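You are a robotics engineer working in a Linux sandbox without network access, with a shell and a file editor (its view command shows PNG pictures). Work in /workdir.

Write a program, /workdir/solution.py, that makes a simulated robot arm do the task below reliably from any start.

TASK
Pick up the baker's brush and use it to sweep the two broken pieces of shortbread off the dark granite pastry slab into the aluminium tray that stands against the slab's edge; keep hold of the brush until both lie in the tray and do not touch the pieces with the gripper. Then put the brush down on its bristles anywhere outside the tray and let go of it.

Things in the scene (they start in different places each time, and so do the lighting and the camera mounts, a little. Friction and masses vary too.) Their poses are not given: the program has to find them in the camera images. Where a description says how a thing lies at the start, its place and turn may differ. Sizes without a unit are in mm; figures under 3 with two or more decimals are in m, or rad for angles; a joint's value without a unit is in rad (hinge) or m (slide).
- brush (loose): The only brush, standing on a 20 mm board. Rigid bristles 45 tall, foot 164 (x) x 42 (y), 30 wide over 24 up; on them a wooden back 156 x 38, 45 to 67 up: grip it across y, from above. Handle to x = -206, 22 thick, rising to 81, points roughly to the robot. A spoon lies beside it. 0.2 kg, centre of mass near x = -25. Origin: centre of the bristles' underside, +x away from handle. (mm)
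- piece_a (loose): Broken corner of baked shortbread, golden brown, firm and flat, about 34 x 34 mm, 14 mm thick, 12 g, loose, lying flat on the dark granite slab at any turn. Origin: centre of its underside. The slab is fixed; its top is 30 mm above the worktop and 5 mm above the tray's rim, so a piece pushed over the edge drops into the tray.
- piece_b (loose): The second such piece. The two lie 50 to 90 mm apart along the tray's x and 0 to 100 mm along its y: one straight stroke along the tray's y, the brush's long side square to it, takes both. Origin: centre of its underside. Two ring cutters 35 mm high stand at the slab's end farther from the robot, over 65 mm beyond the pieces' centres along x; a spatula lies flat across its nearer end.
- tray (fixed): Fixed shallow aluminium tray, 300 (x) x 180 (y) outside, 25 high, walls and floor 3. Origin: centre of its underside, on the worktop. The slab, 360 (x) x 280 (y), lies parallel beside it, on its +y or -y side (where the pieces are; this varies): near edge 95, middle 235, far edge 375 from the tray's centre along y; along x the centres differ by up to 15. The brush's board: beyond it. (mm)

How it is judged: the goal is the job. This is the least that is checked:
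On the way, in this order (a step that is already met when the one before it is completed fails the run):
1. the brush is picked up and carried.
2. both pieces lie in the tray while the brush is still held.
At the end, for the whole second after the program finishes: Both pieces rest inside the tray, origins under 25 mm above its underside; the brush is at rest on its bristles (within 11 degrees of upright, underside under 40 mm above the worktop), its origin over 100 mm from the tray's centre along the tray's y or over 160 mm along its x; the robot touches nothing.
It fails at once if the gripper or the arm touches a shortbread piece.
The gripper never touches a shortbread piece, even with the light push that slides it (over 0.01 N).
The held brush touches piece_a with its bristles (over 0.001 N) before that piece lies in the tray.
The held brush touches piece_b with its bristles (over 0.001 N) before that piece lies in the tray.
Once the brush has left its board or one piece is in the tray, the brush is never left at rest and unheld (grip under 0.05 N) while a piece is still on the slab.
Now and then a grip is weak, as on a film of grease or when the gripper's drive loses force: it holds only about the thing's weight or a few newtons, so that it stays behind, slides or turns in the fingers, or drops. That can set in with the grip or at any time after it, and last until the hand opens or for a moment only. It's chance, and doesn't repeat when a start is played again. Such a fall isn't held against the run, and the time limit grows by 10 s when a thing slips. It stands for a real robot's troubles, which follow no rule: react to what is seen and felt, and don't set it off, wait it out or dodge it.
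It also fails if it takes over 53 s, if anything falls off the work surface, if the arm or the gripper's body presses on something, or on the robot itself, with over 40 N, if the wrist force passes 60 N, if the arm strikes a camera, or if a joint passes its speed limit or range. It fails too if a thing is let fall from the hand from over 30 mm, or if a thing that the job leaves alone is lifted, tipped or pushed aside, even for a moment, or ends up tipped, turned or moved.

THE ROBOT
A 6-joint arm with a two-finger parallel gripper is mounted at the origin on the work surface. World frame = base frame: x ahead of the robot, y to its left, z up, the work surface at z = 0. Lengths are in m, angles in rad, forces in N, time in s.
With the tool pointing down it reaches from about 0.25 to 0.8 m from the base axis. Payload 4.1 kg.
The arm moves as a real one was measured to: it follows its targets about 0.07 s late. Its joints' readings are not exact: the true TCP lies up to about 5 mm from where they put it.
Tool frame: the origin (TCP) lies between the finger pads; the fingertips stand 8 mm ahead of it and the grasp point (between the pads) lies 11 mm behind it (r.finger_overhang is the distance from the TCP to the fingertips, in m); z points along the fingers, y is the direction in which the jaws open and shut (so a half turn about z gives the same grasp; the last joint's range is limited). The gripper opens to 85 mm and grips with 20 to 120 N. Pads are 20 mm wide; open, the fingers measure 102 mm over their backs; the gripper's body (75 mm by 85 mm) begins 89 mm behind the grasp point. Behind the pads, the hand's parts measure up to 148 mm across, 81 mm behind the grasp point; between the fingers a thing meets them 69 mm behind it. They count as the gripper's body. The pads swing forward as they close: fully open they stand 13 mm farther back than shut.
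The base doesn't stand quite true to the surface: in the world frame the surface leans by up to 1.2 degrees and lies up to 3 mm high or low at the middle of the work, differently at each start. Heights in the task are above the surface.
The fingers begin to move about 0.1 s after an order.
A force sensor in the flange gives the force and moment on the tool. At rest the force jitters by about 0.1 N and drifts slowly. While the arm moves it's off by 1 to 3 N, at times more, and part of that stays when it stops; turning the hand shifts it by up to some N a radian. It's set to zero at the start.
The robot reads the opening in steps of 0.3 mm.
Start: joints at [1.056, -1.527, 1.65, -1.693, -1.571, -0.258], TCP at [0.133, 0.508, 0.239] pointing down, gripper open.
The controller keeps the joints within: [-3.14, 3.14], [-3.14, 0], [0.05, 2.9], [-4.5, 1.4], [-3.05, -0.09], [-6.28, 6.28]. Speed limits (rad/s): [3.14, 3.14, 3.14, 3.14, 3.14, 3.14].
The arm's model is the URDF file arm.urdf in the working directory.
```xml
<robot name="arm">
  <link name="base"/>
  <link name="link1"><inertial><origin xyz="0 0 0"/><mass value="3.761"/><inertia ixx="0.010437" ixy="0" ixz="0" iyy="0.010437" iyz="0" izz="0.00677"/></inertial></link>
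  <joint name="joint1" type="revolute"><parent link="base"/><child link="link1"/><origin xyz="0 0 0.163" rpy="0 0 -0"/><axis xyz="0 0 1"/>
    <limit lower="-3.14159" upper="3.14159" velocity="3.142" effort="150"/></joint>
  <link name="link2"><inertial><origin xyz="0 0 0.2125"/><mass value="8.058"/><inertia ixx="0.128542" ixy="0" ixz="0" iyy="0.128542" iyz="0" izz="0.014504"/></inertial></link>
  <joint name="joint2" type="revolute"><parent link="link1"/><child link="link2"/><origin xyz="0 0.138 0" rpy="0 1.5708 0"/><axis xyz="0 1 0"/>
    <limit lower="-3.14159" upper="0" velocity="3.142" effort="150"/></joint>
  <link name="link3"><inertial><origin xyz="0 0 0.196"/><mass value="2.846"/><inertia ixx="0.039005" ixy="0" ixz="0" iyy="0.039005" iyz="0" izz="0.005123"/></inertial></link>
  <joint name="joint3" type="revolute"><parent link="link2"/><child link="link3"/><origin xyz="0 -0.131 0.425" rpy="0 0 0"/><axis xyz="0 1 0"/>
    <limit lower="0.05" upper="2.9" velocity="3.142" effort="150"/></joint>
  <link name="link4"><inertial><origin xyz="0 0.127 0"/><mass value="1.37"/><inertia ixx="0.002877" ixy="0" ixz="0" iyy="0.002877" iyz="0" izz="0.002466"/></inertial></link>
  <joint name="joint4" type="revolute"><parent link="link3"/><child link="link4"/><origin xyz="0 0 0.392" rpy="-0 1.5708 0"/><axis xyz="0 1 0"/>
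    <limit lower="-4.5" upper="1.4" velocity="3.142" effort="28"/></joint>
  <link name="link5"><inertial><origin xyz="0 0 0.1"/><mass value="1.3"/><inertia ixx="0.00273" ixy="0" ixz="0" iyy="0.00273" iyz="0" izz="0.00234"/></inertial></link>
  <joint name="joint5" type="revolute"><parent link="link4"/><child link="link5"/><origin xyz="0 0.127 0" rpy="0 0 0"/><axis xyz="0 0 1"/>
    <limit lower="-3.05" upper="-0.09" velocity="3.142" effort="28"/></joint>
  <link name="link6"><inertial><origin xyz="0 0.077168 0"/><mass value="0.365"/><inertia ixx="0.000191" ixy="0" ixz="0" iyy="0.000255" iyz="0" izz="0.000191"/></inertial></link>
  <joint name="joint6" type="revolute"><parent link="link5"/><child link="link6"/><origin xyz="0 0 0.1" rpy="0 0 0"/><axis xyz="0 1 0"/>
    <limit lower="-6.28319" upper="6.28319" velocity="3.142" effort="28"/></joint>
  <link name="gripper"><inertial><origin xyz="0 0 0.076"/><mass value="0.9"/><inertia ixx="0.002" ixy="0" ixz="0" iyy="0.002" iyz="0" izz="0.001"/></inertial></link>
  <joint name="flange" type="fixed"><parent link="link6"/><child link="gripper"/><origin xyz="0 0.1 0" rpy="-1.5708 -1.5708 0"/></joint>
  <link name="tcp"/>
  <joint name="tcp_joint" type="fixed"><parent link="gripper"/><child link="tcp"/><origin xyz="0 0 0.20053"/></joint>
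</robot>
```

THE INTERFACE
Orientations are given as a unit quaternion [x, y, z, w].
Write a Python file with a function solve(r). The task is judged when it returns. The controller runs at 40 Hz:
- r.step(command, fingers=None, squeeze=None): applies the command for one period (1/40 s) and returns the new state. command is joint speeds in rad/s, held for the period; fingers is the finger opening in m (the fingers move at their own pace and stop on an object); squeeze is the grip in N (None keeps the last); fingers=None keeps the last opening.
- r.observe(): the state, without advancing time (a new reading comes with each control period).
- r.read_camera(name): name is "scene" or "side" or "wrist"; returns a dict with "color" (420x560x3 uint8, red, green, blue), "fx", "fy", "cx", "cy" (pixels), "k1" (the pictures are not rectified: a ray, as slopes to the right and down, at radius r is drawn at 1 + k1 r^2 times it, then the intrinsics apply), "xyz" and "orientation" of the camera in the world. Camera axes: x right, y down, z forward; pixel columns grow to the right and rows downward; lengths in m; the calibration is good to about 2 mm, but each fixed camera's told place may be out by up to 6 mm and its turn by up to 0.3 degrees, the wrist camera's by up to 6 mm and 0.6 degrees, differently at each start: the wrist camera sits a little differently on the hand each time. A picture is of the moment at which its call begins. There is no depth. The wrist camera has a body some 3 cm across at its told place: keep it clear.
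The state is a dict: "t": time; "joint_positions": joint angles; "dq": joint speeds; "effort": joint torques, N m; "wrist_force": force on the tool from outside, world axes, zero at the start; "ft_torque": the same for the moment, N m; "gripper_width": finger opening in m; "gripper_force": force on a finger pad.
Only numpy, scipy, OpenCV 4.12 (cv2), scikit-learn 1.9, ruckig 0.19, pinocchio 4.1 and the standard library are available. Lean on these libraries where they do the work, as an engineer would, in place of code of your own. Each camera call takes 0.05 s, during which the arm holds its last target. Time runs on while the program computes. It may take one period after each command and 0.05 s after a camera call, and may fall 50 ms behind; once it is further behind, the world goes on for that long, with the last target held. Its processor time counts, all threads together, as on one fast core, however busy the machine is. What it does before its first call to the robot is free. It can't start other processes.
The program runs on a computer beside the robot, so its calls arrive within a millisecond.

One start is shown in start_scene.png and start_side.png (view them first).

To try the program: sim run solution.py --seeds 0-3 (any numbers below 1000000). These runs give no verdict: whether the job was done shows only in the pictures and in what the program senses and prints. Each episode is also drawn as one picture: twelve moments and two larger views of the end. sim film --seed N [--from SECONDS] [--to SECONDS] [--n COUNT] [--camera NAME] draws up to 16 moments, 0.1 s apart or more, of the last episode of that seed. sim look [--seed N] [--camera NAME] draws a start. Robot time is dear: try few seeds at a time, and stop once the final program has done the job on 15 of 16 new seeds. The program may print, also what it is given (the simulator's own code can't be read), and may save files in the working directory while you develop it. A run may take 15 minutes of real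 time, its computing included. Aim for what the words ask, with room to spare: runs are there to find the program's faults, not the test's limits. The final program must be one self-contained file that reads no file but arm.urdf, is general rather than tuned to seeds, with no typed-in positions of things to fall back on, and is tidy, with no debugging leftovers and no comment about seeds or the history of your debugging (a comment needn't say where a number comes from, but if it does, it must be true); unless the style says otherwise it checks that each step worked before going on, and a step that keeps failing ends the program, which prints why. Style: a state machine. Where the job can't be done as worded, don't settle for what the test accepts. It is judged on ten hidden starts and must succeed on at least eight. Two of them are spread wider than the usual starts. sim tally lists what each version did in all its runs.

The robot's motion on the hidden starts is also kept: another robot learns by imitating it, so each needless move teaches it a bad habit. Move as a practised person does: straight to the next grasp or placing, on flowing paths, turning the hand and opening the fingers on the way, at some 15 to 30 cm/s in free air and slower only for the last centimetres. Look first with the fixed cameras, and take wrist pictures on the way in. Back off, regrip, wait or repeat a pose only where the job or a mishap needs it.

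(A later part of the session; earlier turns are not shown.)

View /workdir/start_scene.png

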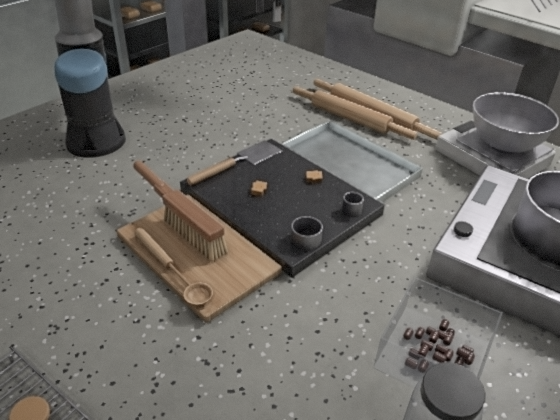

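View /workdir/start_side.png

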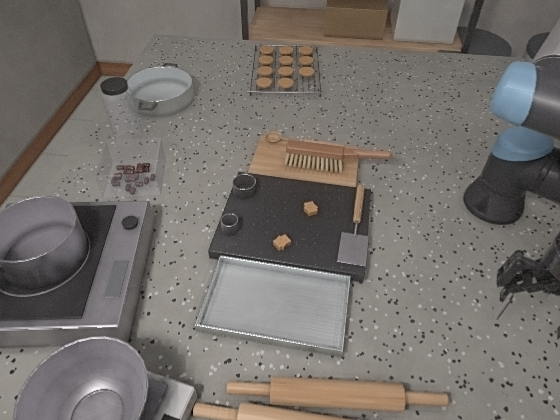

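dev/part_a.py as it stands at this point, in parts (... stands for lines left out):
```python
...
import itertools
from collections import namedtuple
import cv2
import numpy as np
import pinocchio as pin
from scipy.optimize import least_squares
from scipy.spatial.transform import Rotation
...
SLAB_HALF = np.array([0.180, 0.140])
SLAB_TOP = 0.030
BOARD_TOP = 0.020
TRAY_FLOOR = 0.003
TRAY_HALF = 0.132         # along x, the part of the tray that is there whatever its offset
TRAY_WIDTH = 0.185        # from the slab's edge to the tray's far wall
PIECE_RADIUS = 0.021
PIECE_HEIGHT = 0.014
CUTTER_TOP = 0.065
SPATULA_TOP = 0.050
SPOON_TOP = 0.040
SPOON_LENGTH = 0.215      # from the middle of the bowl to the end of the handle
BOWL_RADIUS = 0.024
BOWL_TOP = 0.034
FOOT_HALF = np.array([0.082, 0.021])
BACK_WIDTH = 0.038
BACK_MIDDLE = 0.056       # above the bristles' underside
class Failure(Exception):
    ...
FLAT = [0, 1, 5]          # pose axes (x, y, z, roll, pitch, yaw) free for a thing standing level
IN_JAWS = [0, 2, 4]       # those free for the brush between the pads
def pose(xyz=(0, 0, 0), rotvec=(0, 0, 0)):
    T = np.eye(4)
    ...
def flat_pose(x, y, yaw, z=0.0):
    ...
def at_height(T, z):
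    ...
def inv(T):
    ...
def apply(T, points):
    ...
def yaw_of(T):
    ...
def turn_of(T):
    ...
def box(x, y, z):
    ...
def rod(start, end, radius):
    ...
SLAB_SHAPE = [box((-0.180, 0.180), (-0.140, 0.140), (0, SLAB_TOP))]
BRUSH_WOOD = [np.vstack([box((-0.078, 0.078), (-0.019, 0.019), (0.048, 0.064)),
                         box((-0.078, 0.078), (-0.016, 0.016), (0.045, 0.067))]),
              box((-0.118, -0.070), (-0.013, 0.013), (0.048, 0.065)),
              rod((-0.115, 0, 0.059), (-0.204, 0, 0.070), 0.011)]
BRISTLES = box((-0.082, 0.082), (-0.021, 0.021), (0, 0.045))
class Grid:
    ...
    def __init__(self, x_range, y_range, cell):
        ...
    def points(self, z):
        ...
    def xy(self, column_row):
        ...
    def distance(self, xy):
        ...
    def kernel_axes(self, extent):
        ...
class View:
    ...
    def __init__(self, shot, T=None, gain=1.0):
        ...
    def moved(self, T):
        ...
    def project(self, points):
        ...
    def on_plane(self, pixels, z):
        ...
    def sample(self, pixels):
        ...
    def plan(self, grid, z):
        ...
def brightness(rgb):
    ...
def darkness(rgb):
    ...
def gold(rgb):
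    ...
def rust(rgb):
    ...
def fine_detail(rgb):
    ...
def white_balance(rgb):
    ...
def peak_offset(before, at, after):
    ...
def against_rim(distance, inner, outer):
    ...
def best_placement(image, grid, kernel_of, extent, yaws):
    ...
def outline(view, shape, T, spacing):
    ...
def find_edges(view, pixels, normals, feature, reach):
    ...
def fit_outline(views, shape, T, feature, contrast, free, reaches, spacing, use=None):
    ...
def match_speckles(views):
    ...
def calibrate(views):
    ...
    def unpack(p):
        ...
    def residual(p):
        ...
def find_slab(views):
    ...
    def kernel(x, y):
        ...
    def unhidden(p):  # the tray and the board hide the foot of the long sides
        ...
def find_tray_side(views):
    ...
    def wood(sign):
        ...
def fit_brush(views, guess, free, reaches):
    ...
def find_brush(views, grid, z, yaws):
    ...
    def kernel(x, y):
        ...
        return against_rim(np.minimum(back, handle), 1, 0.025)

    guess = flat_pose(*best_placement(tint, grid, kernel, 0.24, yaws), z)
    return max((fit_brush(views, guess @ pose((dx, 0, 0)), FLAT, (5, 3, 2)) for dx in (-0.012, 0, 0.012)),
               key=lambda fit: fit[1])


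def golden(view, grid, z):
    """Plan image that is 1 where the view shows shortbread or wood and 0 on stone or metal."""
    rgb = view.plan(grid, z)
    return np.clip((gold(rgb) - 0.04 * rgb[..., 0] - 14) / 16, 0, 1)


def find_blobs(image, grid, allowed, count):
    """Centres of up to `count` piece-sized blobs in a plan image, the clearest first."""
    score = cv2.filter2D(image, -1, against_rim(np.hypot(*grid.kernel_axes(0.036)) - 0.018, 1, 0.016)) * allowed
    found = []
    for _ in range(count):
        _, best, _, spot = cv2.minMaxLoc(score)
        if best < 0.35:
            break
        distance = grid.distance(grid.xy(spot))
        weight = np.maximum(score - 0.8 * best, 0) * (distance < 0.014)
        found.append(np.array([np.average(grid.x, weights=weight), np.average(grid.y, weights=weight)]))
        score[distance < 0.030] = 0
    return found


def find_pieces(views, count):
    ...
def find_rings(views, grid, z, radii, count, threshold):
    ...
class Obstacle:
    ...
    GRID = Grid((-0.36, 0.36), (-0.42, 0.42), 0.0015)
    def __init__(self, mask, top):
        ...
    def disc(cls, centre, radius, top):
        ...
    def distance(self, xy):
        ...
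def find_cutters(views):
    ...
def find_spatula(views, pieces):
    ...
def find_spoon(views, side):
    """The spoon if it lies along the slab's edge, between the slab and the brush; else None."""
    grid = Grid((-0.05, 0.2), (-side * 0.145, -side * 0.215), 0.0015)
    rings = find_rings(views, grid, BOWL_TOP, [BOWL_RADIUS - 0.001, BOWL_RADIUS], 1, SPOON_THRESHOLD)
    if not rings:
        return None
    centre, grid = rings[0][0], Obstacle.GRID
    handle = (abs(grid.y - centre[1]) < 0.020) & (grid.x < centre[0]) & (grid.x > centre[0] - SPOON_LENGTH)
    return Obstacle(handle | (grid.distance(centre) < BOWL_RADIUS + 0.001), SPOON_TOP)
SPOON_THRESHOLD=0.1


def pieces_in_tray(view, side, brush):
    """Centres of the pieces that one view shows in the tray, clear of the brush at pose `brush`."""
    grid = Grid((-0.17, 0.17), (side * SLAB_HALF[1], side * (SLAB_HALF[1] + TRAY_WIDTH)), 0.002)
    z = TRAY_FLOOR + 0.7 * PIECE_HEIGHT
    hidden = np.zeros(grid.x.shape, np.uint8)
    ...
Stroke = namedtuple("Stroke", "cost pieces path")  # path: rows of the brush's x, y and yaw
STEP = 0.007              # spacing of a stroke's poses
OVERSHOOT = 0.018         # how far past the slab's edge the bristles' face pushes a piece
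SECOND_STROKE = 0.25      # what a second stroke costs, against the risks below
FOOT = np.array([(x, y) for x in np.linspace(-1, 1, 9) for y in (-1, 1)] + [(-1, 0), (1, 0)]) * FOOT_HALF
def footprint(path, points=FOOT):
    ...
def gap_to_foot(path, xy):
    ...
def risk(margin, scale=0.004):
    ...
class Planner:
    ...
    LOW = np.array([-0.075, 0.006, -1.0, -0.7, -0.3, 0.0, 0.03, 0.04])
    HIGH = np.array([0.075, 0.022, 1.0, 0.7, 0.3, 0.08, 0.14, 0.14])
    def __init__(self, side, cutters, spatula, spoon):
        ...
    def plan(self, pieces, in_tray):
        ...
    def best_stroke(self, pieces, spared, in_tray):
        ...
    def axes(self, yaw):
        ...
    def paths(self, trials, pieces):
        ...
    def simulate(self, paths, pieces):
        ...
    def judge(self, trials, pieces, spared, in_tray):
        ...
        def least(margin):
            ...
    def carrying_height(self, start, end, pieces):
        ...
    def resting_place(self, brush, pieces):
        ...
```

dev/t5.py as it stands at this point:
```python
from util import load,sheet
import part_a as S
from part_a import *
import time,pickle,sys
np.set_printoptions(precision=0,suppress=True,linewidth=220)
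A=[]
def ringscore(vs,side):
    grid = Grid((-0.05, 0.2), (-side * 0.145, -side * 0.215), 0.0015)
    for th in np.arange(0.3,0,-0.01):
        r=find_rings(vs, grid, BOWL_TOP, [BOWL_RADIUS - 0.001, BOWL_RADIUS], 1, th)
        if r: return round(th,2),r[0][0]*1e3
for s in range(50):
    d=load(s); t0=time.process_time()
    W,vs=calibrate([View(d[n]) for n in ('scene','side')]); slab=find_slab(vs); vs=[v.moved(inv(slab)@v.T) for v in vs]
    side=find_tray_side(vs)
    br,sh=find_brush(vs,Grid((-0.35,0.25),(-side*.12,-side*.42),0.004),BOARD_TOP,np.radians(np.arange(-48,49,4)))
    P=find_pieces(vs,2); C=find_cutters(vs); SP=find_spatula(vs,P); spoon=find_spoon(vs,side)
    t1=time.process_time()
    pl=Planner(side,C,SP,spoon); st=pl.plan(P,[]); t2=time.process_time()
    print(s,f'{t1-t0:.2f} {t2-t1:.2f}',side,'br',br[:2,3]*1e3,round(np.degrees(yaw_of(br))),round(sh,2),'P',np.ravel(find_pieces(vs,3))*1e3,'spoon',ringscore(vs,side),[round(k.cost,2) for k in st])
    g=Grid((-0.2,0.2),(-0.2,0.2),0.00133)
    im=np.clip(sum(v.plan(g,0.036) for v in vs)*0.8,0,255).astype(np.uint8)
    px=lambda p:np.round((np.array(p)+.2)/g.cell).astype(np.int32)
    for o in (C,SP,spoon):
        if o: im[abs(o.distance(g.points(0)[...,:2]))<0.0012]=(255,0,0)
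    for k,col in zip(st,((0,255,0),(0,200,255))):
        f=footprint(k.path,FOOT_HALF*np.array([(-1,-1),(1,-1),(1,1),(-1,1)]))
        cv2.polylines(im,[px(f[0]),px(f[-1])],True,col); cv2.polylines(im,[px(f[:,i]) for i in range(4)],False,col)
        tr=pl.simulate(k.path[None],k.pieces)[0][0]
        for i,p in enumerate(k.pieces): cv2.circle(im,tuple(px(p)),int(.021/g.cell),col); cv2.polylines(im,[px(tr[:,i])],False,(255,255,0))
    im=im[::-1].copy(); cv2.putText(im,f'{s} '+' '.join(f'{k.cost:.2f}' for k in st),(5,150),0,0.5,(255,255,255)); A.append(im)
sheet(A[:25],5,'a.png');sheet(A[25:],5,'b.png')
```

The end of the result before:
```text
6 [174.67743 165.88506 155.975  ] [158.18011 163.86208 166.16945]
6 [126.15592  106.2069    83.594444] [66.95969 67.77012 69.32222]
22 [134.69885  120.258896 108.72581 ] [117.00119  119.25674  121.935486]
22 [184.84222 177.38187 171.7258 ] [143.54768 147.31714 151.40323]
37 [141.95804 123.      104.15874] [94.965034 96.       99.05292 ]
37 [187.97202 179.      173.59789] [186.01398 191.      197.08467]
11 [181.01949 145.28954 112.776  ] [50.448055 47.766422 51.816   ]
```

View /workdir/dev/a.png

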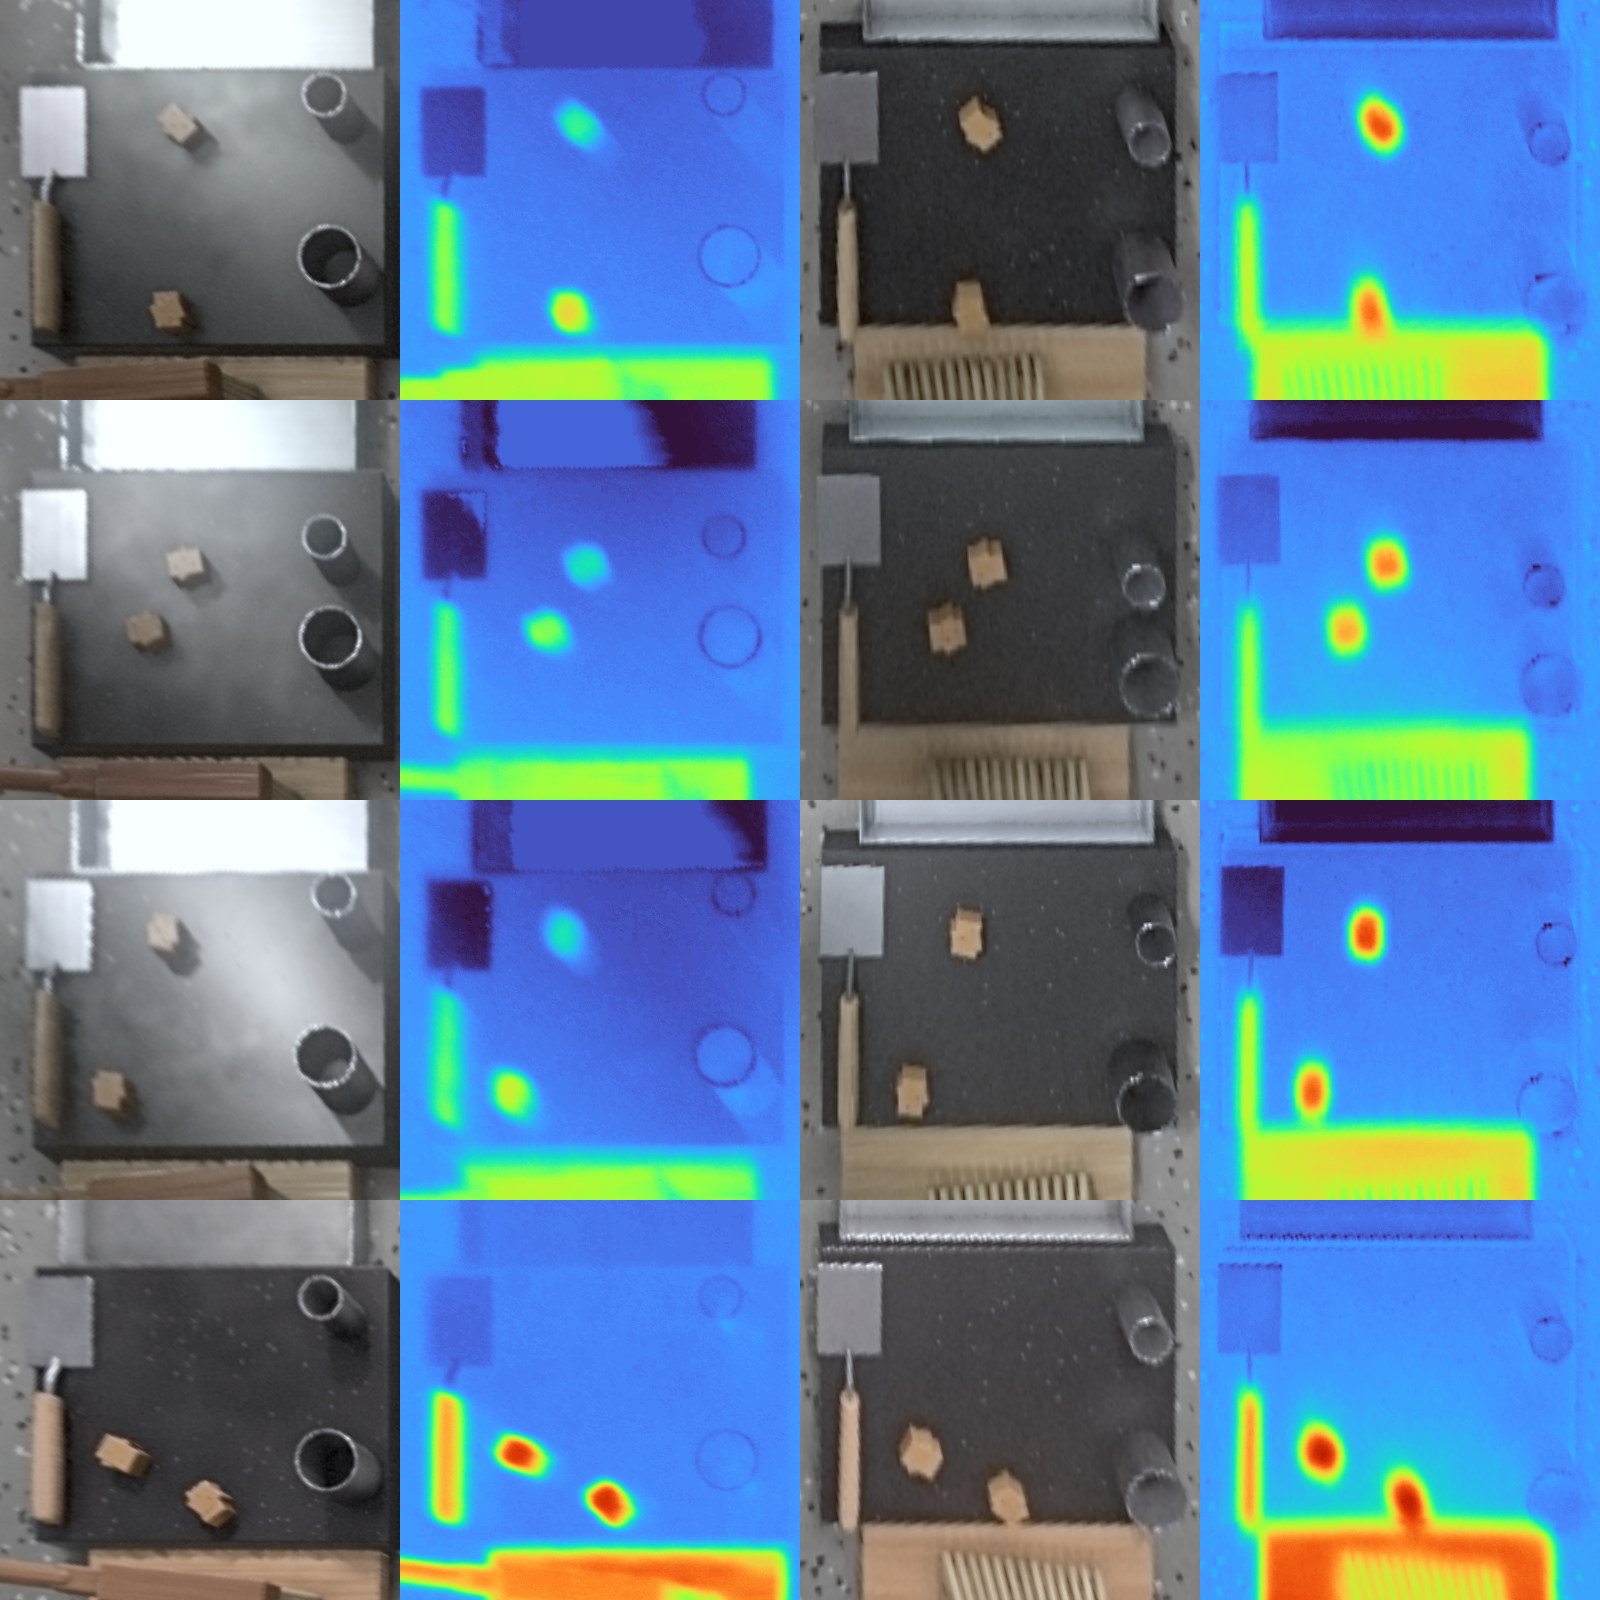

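```bash
cd /workdir/dev; python - <<'E'
s=open('part_a.py').read()
a=s.index('def golden'); b=s.index('def find_blobs')
s=s[:a]+'''def golden(view, grid, z):
    """Plan image that is 1 on shortbread or wood and 0 on stone or metal, even where glare pales them."""
    tint = cv2.GaussianBlur(gold(view.plan(grid, z)), (0, 0), 1)
    wide, narrow = (np.ones((int(size / grid.cell) | 1,) * 2, np.uint8) for size in (0.06, 0.03))
    tint -= np.minimum(cv2.morphologyEx(tint, cv2.MORPH_OPEN, wide), np.median(tint) + 8)
    return np.clip((tint / np.maximum(cv2.dilate(tint, narrow), 20) - 0.35) / 0.3, 0, 1)


'''+s[b:]
s=s.replace("1, SPOON_THRESHOLD)","1, 0.11)").replace("SPOON_THRESHOLD=0.1\n","")
open('part_a.py','w').write(s)
E
sed -i 's/\[round(k.cost,2) for/[round(float(k.cost),2) for/; s/return round(th,2)/return round(float(th),2)/' t5.py; OMP_NUM_THREADS=1 python t5.py
```

```text
0 0.39 0.03 1 br [ -18. -221.] 13 0.8 P [-37.  36.  43.   8.] spoon (0.05, array([ -23., -182.])) [0.03]
1 0.43 0.16 -1 br [-28. 229.] -14 0.83 P [ 72. -94. -69.  22.] spoon (0.16, array([ 87., 166.])) [0.13]
2 0.42 0.10 1 br [  40. -220.] -2 0.93 P [-39. 113. -22. -13.] spoon (0.05, array([ 184., -146.])) [0.19]
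3 0.39 0.13 -1 br [-18. 241.] -2 0.8 P [-55. -84. -54.  54.] spoon (0.19, array([ 98., 172.])) [0.35]
4 0.42 0.38 -1 br [  3. 236.] 5 0.79 P [-39.  32. 107. -10.] spoon (0.17, array([110., 164.])) [0.56]
5 0.44 0.06 1 br [ -57. -225.] 4 0.94 P [-65.  24.   8. -98.] spoon (0.06, array([ 199., -182.])) [0.04]
6 0.49 0.21 1 br [ -35. -204.] 4 0.91 P [ -30. -112.  -21.   74.] spoon (0.08, array([ -44., -215.])) [0.18]
7 0.53 0.06 1 br [  35. -215.] 4 0.88 P [  57. -100.  -33. -107.] spoon (0.07, array([ 130., -184.])) [0.03]
8 0.52 0.22 1 br [ -30. -216.] 3 0.85 P [-64. -92. -23.  80.] spoon (0.06, array([ -44., -198.])) [0.17]
9 0.44 0.03 1 br [  -7. -205.] -7 0.77 P [ 56.  64. -32.  20.] spoon (0.09, array([ -38., -176.])) [0.03]
10 0.41 0.43 1 br [  55. -212.] -11 0.82 P [-45. -53. -38.  36.] spoon (0.06, array([  67., -182.])) [0.46]
11 0.44 0.11 1 br [  24. -202.] -6 0.69 P [   9. -103.  -80.  -55.] spoon (0.06, array([ -11., -182.])) [0.08]
12 0.45 0.05 -1 br [ 33. 280.] -4 0.84 P [-34. -53.  56.  75.] spoon (0.21, array([104., 166.])) [0.06]
13 0.41 0.05 -1 br [-33. 259.] 21 0.85 P [ 59.  59. -47. -56.] spoon (0.15, array([ 72., 164.])) [0.04]
14 0.42 0.16 1 br [ -10. -231.] 9 0.89 P [ -83. -102.   23.  -52.] spoon (0.06, array([  48., -179.])) [0.08]
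15 0.39 0.11 1 br [  52. -227.] 3 0.89 P [-17. -18.  -9.  81.] spoon (0.06, array([ 139., -215.])) [0.23]
16 0.40 0.15 -1 br [ 44. 269.] -15 0.86 P [ 20. -89.  41.  73.] spoon (0.23, array([ 90., 169.])) [0.26]
17 0.43 0.03 1 br [ -37. -211.] 11 0.89 P [-14.  40.  71.  77.] spoon (0.07, array([  16., -178.])) [0.06]
18 0.45 0.12 1 br [   1. -214.] 18 0.88 P [-87. -14. -19.  -8.] spoon (0.07, array([  94., -184.])) [0.12]
19 0.44 0.15 1 br [   4. -205.] -3 0.86 P [ 85. 105.  24. -68.] spoon (0.07, array([ -44., -176.])) [0.16]
20 0.43 0.03 1 br [ -40. -229.] 4 0.87 P [ 64.  -9. -47.  72.] spoon (0.05, array([ 178., -152.])) [0.05]
21 0.42 0.16 1 br [  31. -229.] 5 0.88 P [ 15. -75. -10.  56.] spoon (0.05, array([ 110., -179.])) [0.12]
22 0.42 0.12 1 br [   9. -205.] -1 0.86 P [-14.  34. -53. -32.] spoon (0.08, array([ 106., -179.])) [0.15]
23 0.40 0.13 1 br [  -4. -205.] 0 0.82 P [ 83.  16. -23. -54.] spoon (0.06, array([ -20., -176.])) [0.11]
24 0.46 0.03 -1 br [-32. 267.] -17 0.92 P [ 60. -73. -16. -39.] spoon (0.16, array([ 91., 164.])) [0.04]
25 0.43 0.04 1 br [ -27. -208.] -9 0.82 P [-43. -34.  23.  86.] spoon (0.06, array([ -31., -176.])) [0.03]
26 0.41 0.07 1 br [ -12. -199.] -5 0.77 P [ 53. -35.   0. 101.] spoon (0.06, array([  60., -180.])) [0.07]
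27 0.41 0.04 -1 br [ 55. 261.] 16 0.88 P [-72.  46.  22. -14.] spoon (0.24, array([102., 167.])) [0.06]
28 0.44 0.14 -1 br [-16. 233.] -5 0.79 P [-18.   7. -64. -59.] spoon (0.19, array([114., 167.])) [0.17]
29 0.44 0.04 -1 br [-31. 243.] -3 0.89 P [ 50.  10. -36.  51.] spoon (0.19, array([ 82., 167.])) [0.03]
30 0.41 0.13 1 br [ -31. -240.] -2 0.92 P [-34.   2.  16. -69.] spoon (0.07, array([ 199., -196.])) [0.08]
31 0.46 0.11 -1 br [ -3. 237.] 0 0.84 P [ 74.  -7.  14. -34.] spoon (0.19, array([ 94., 167.])) [0.14]
32 0.47 0.57 1 br [  33. -235.] 8 0.91 P [ -65.   27.  -77. -106.] spoon (0.05, array([ 148., -178.])) [0.05, 0.1]
33 0.40 0.42 -1 br [  0. 271.] 14 0.85 P [ -51.   75.  -63. -108.] spoon (0.15, array([ 82., 163.])) [0.03, 0.14]
34 0.39 0.15 1 br [ -53. -198.] 1 0.91 P [-72. -67. -21.  30.] spoon (0.08, array([ -50., -176.])) [0.13]
35 0.39 0.10 1 br [  -7. -224.] -23 0.87 P [-28.  82. -89.  -6.] spoon (0.07, array([ -44., -180.])) [0.23]
36 0.40 0.03 -1 br [ 30. 274.] 8 0.84 P [-36. -85.  51. -50.] spoon (0.21, array([100., 170.])) [0.03]
37 0.40 0.47 1 br [  10. -223.] 6 0.86 P [-88. -94. -35.  64.] spoon (0.07, array([ 108., -182.])) [0.35]
38 0.41 0.10 1 br [ -33. -221.] 3 0.93 P [-21.  92. -87.   1.] spoon (0.06, array([ -14., -180.])) [0.19]
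39 0.38 0.14 1 br [  -8. -210.] 5 0.84 P [-81. -77. -36. 100.] spoon (0.07, array([  -1., -178.])) [0.31]
40 0.40 0.03 1 br [  12. -228.] 10 0.84 P [ 56.  89. -33.  26.] spoon (0.06, array([ 139., -174.])) [0.03]
41 0.39 0.07 1 br [ -13. -224.] 0 0.9 P [  6. -58.  62.  71.] spoon (0.06, array([ 182., -146.])) [0.08]
42 0.42 0.11 -1 br [ -3. 243.] 7 0.9 P [-88. -97. -41. -14.] spoon (0.21, array([ 70., 174.])) [0.25]
43 0.51 0.04 -1 br [ 15. 255.] 12 0.81 P [  55. -107.  -53.  -75.] spoon (0.16, array([112., 167.])) [0.04]
44 0.46 0.71 -1 br [ 20. 233.] 10 0.85 P [-71.  62. -75.  -6.] spoon (0.17, array([ 95., 170.])) [0.47, 0.09]
45 0.43 0.04 1 br [  29. -213.] -5 0.9 P [ 45. -24. -59.  86.] spoon (0.08, array([ 180., -146.])) [0.04]
46 0.46 0.08 1 br [   2. -227.] 14 0.88 P [-47.   9.   5. 100.] spoon (0.06, array([  14., -185.])) [0.08]
47 0.50 0.17 -1 br [-11. 256.] 0 0.84 P [-71. -70.  69.  40.] spoon (0.19, array([114., 167.])) [0.11]
48 0.48 0.06 1 br [ -12. -215.] -2 0.93 P [ -6. -53. -71.  10.] spoon (0.08, array([ -31., -186.])) [0.07]
49 0.44 0.15 -1 br [ 47. 292.] -2 0.88 P [-91. -48.  -6.  33.] spoon (0.24, array([ 90., 174.])) [0.11]
```

View /workdir/dev/a.png

View /workdir/dev/b.png

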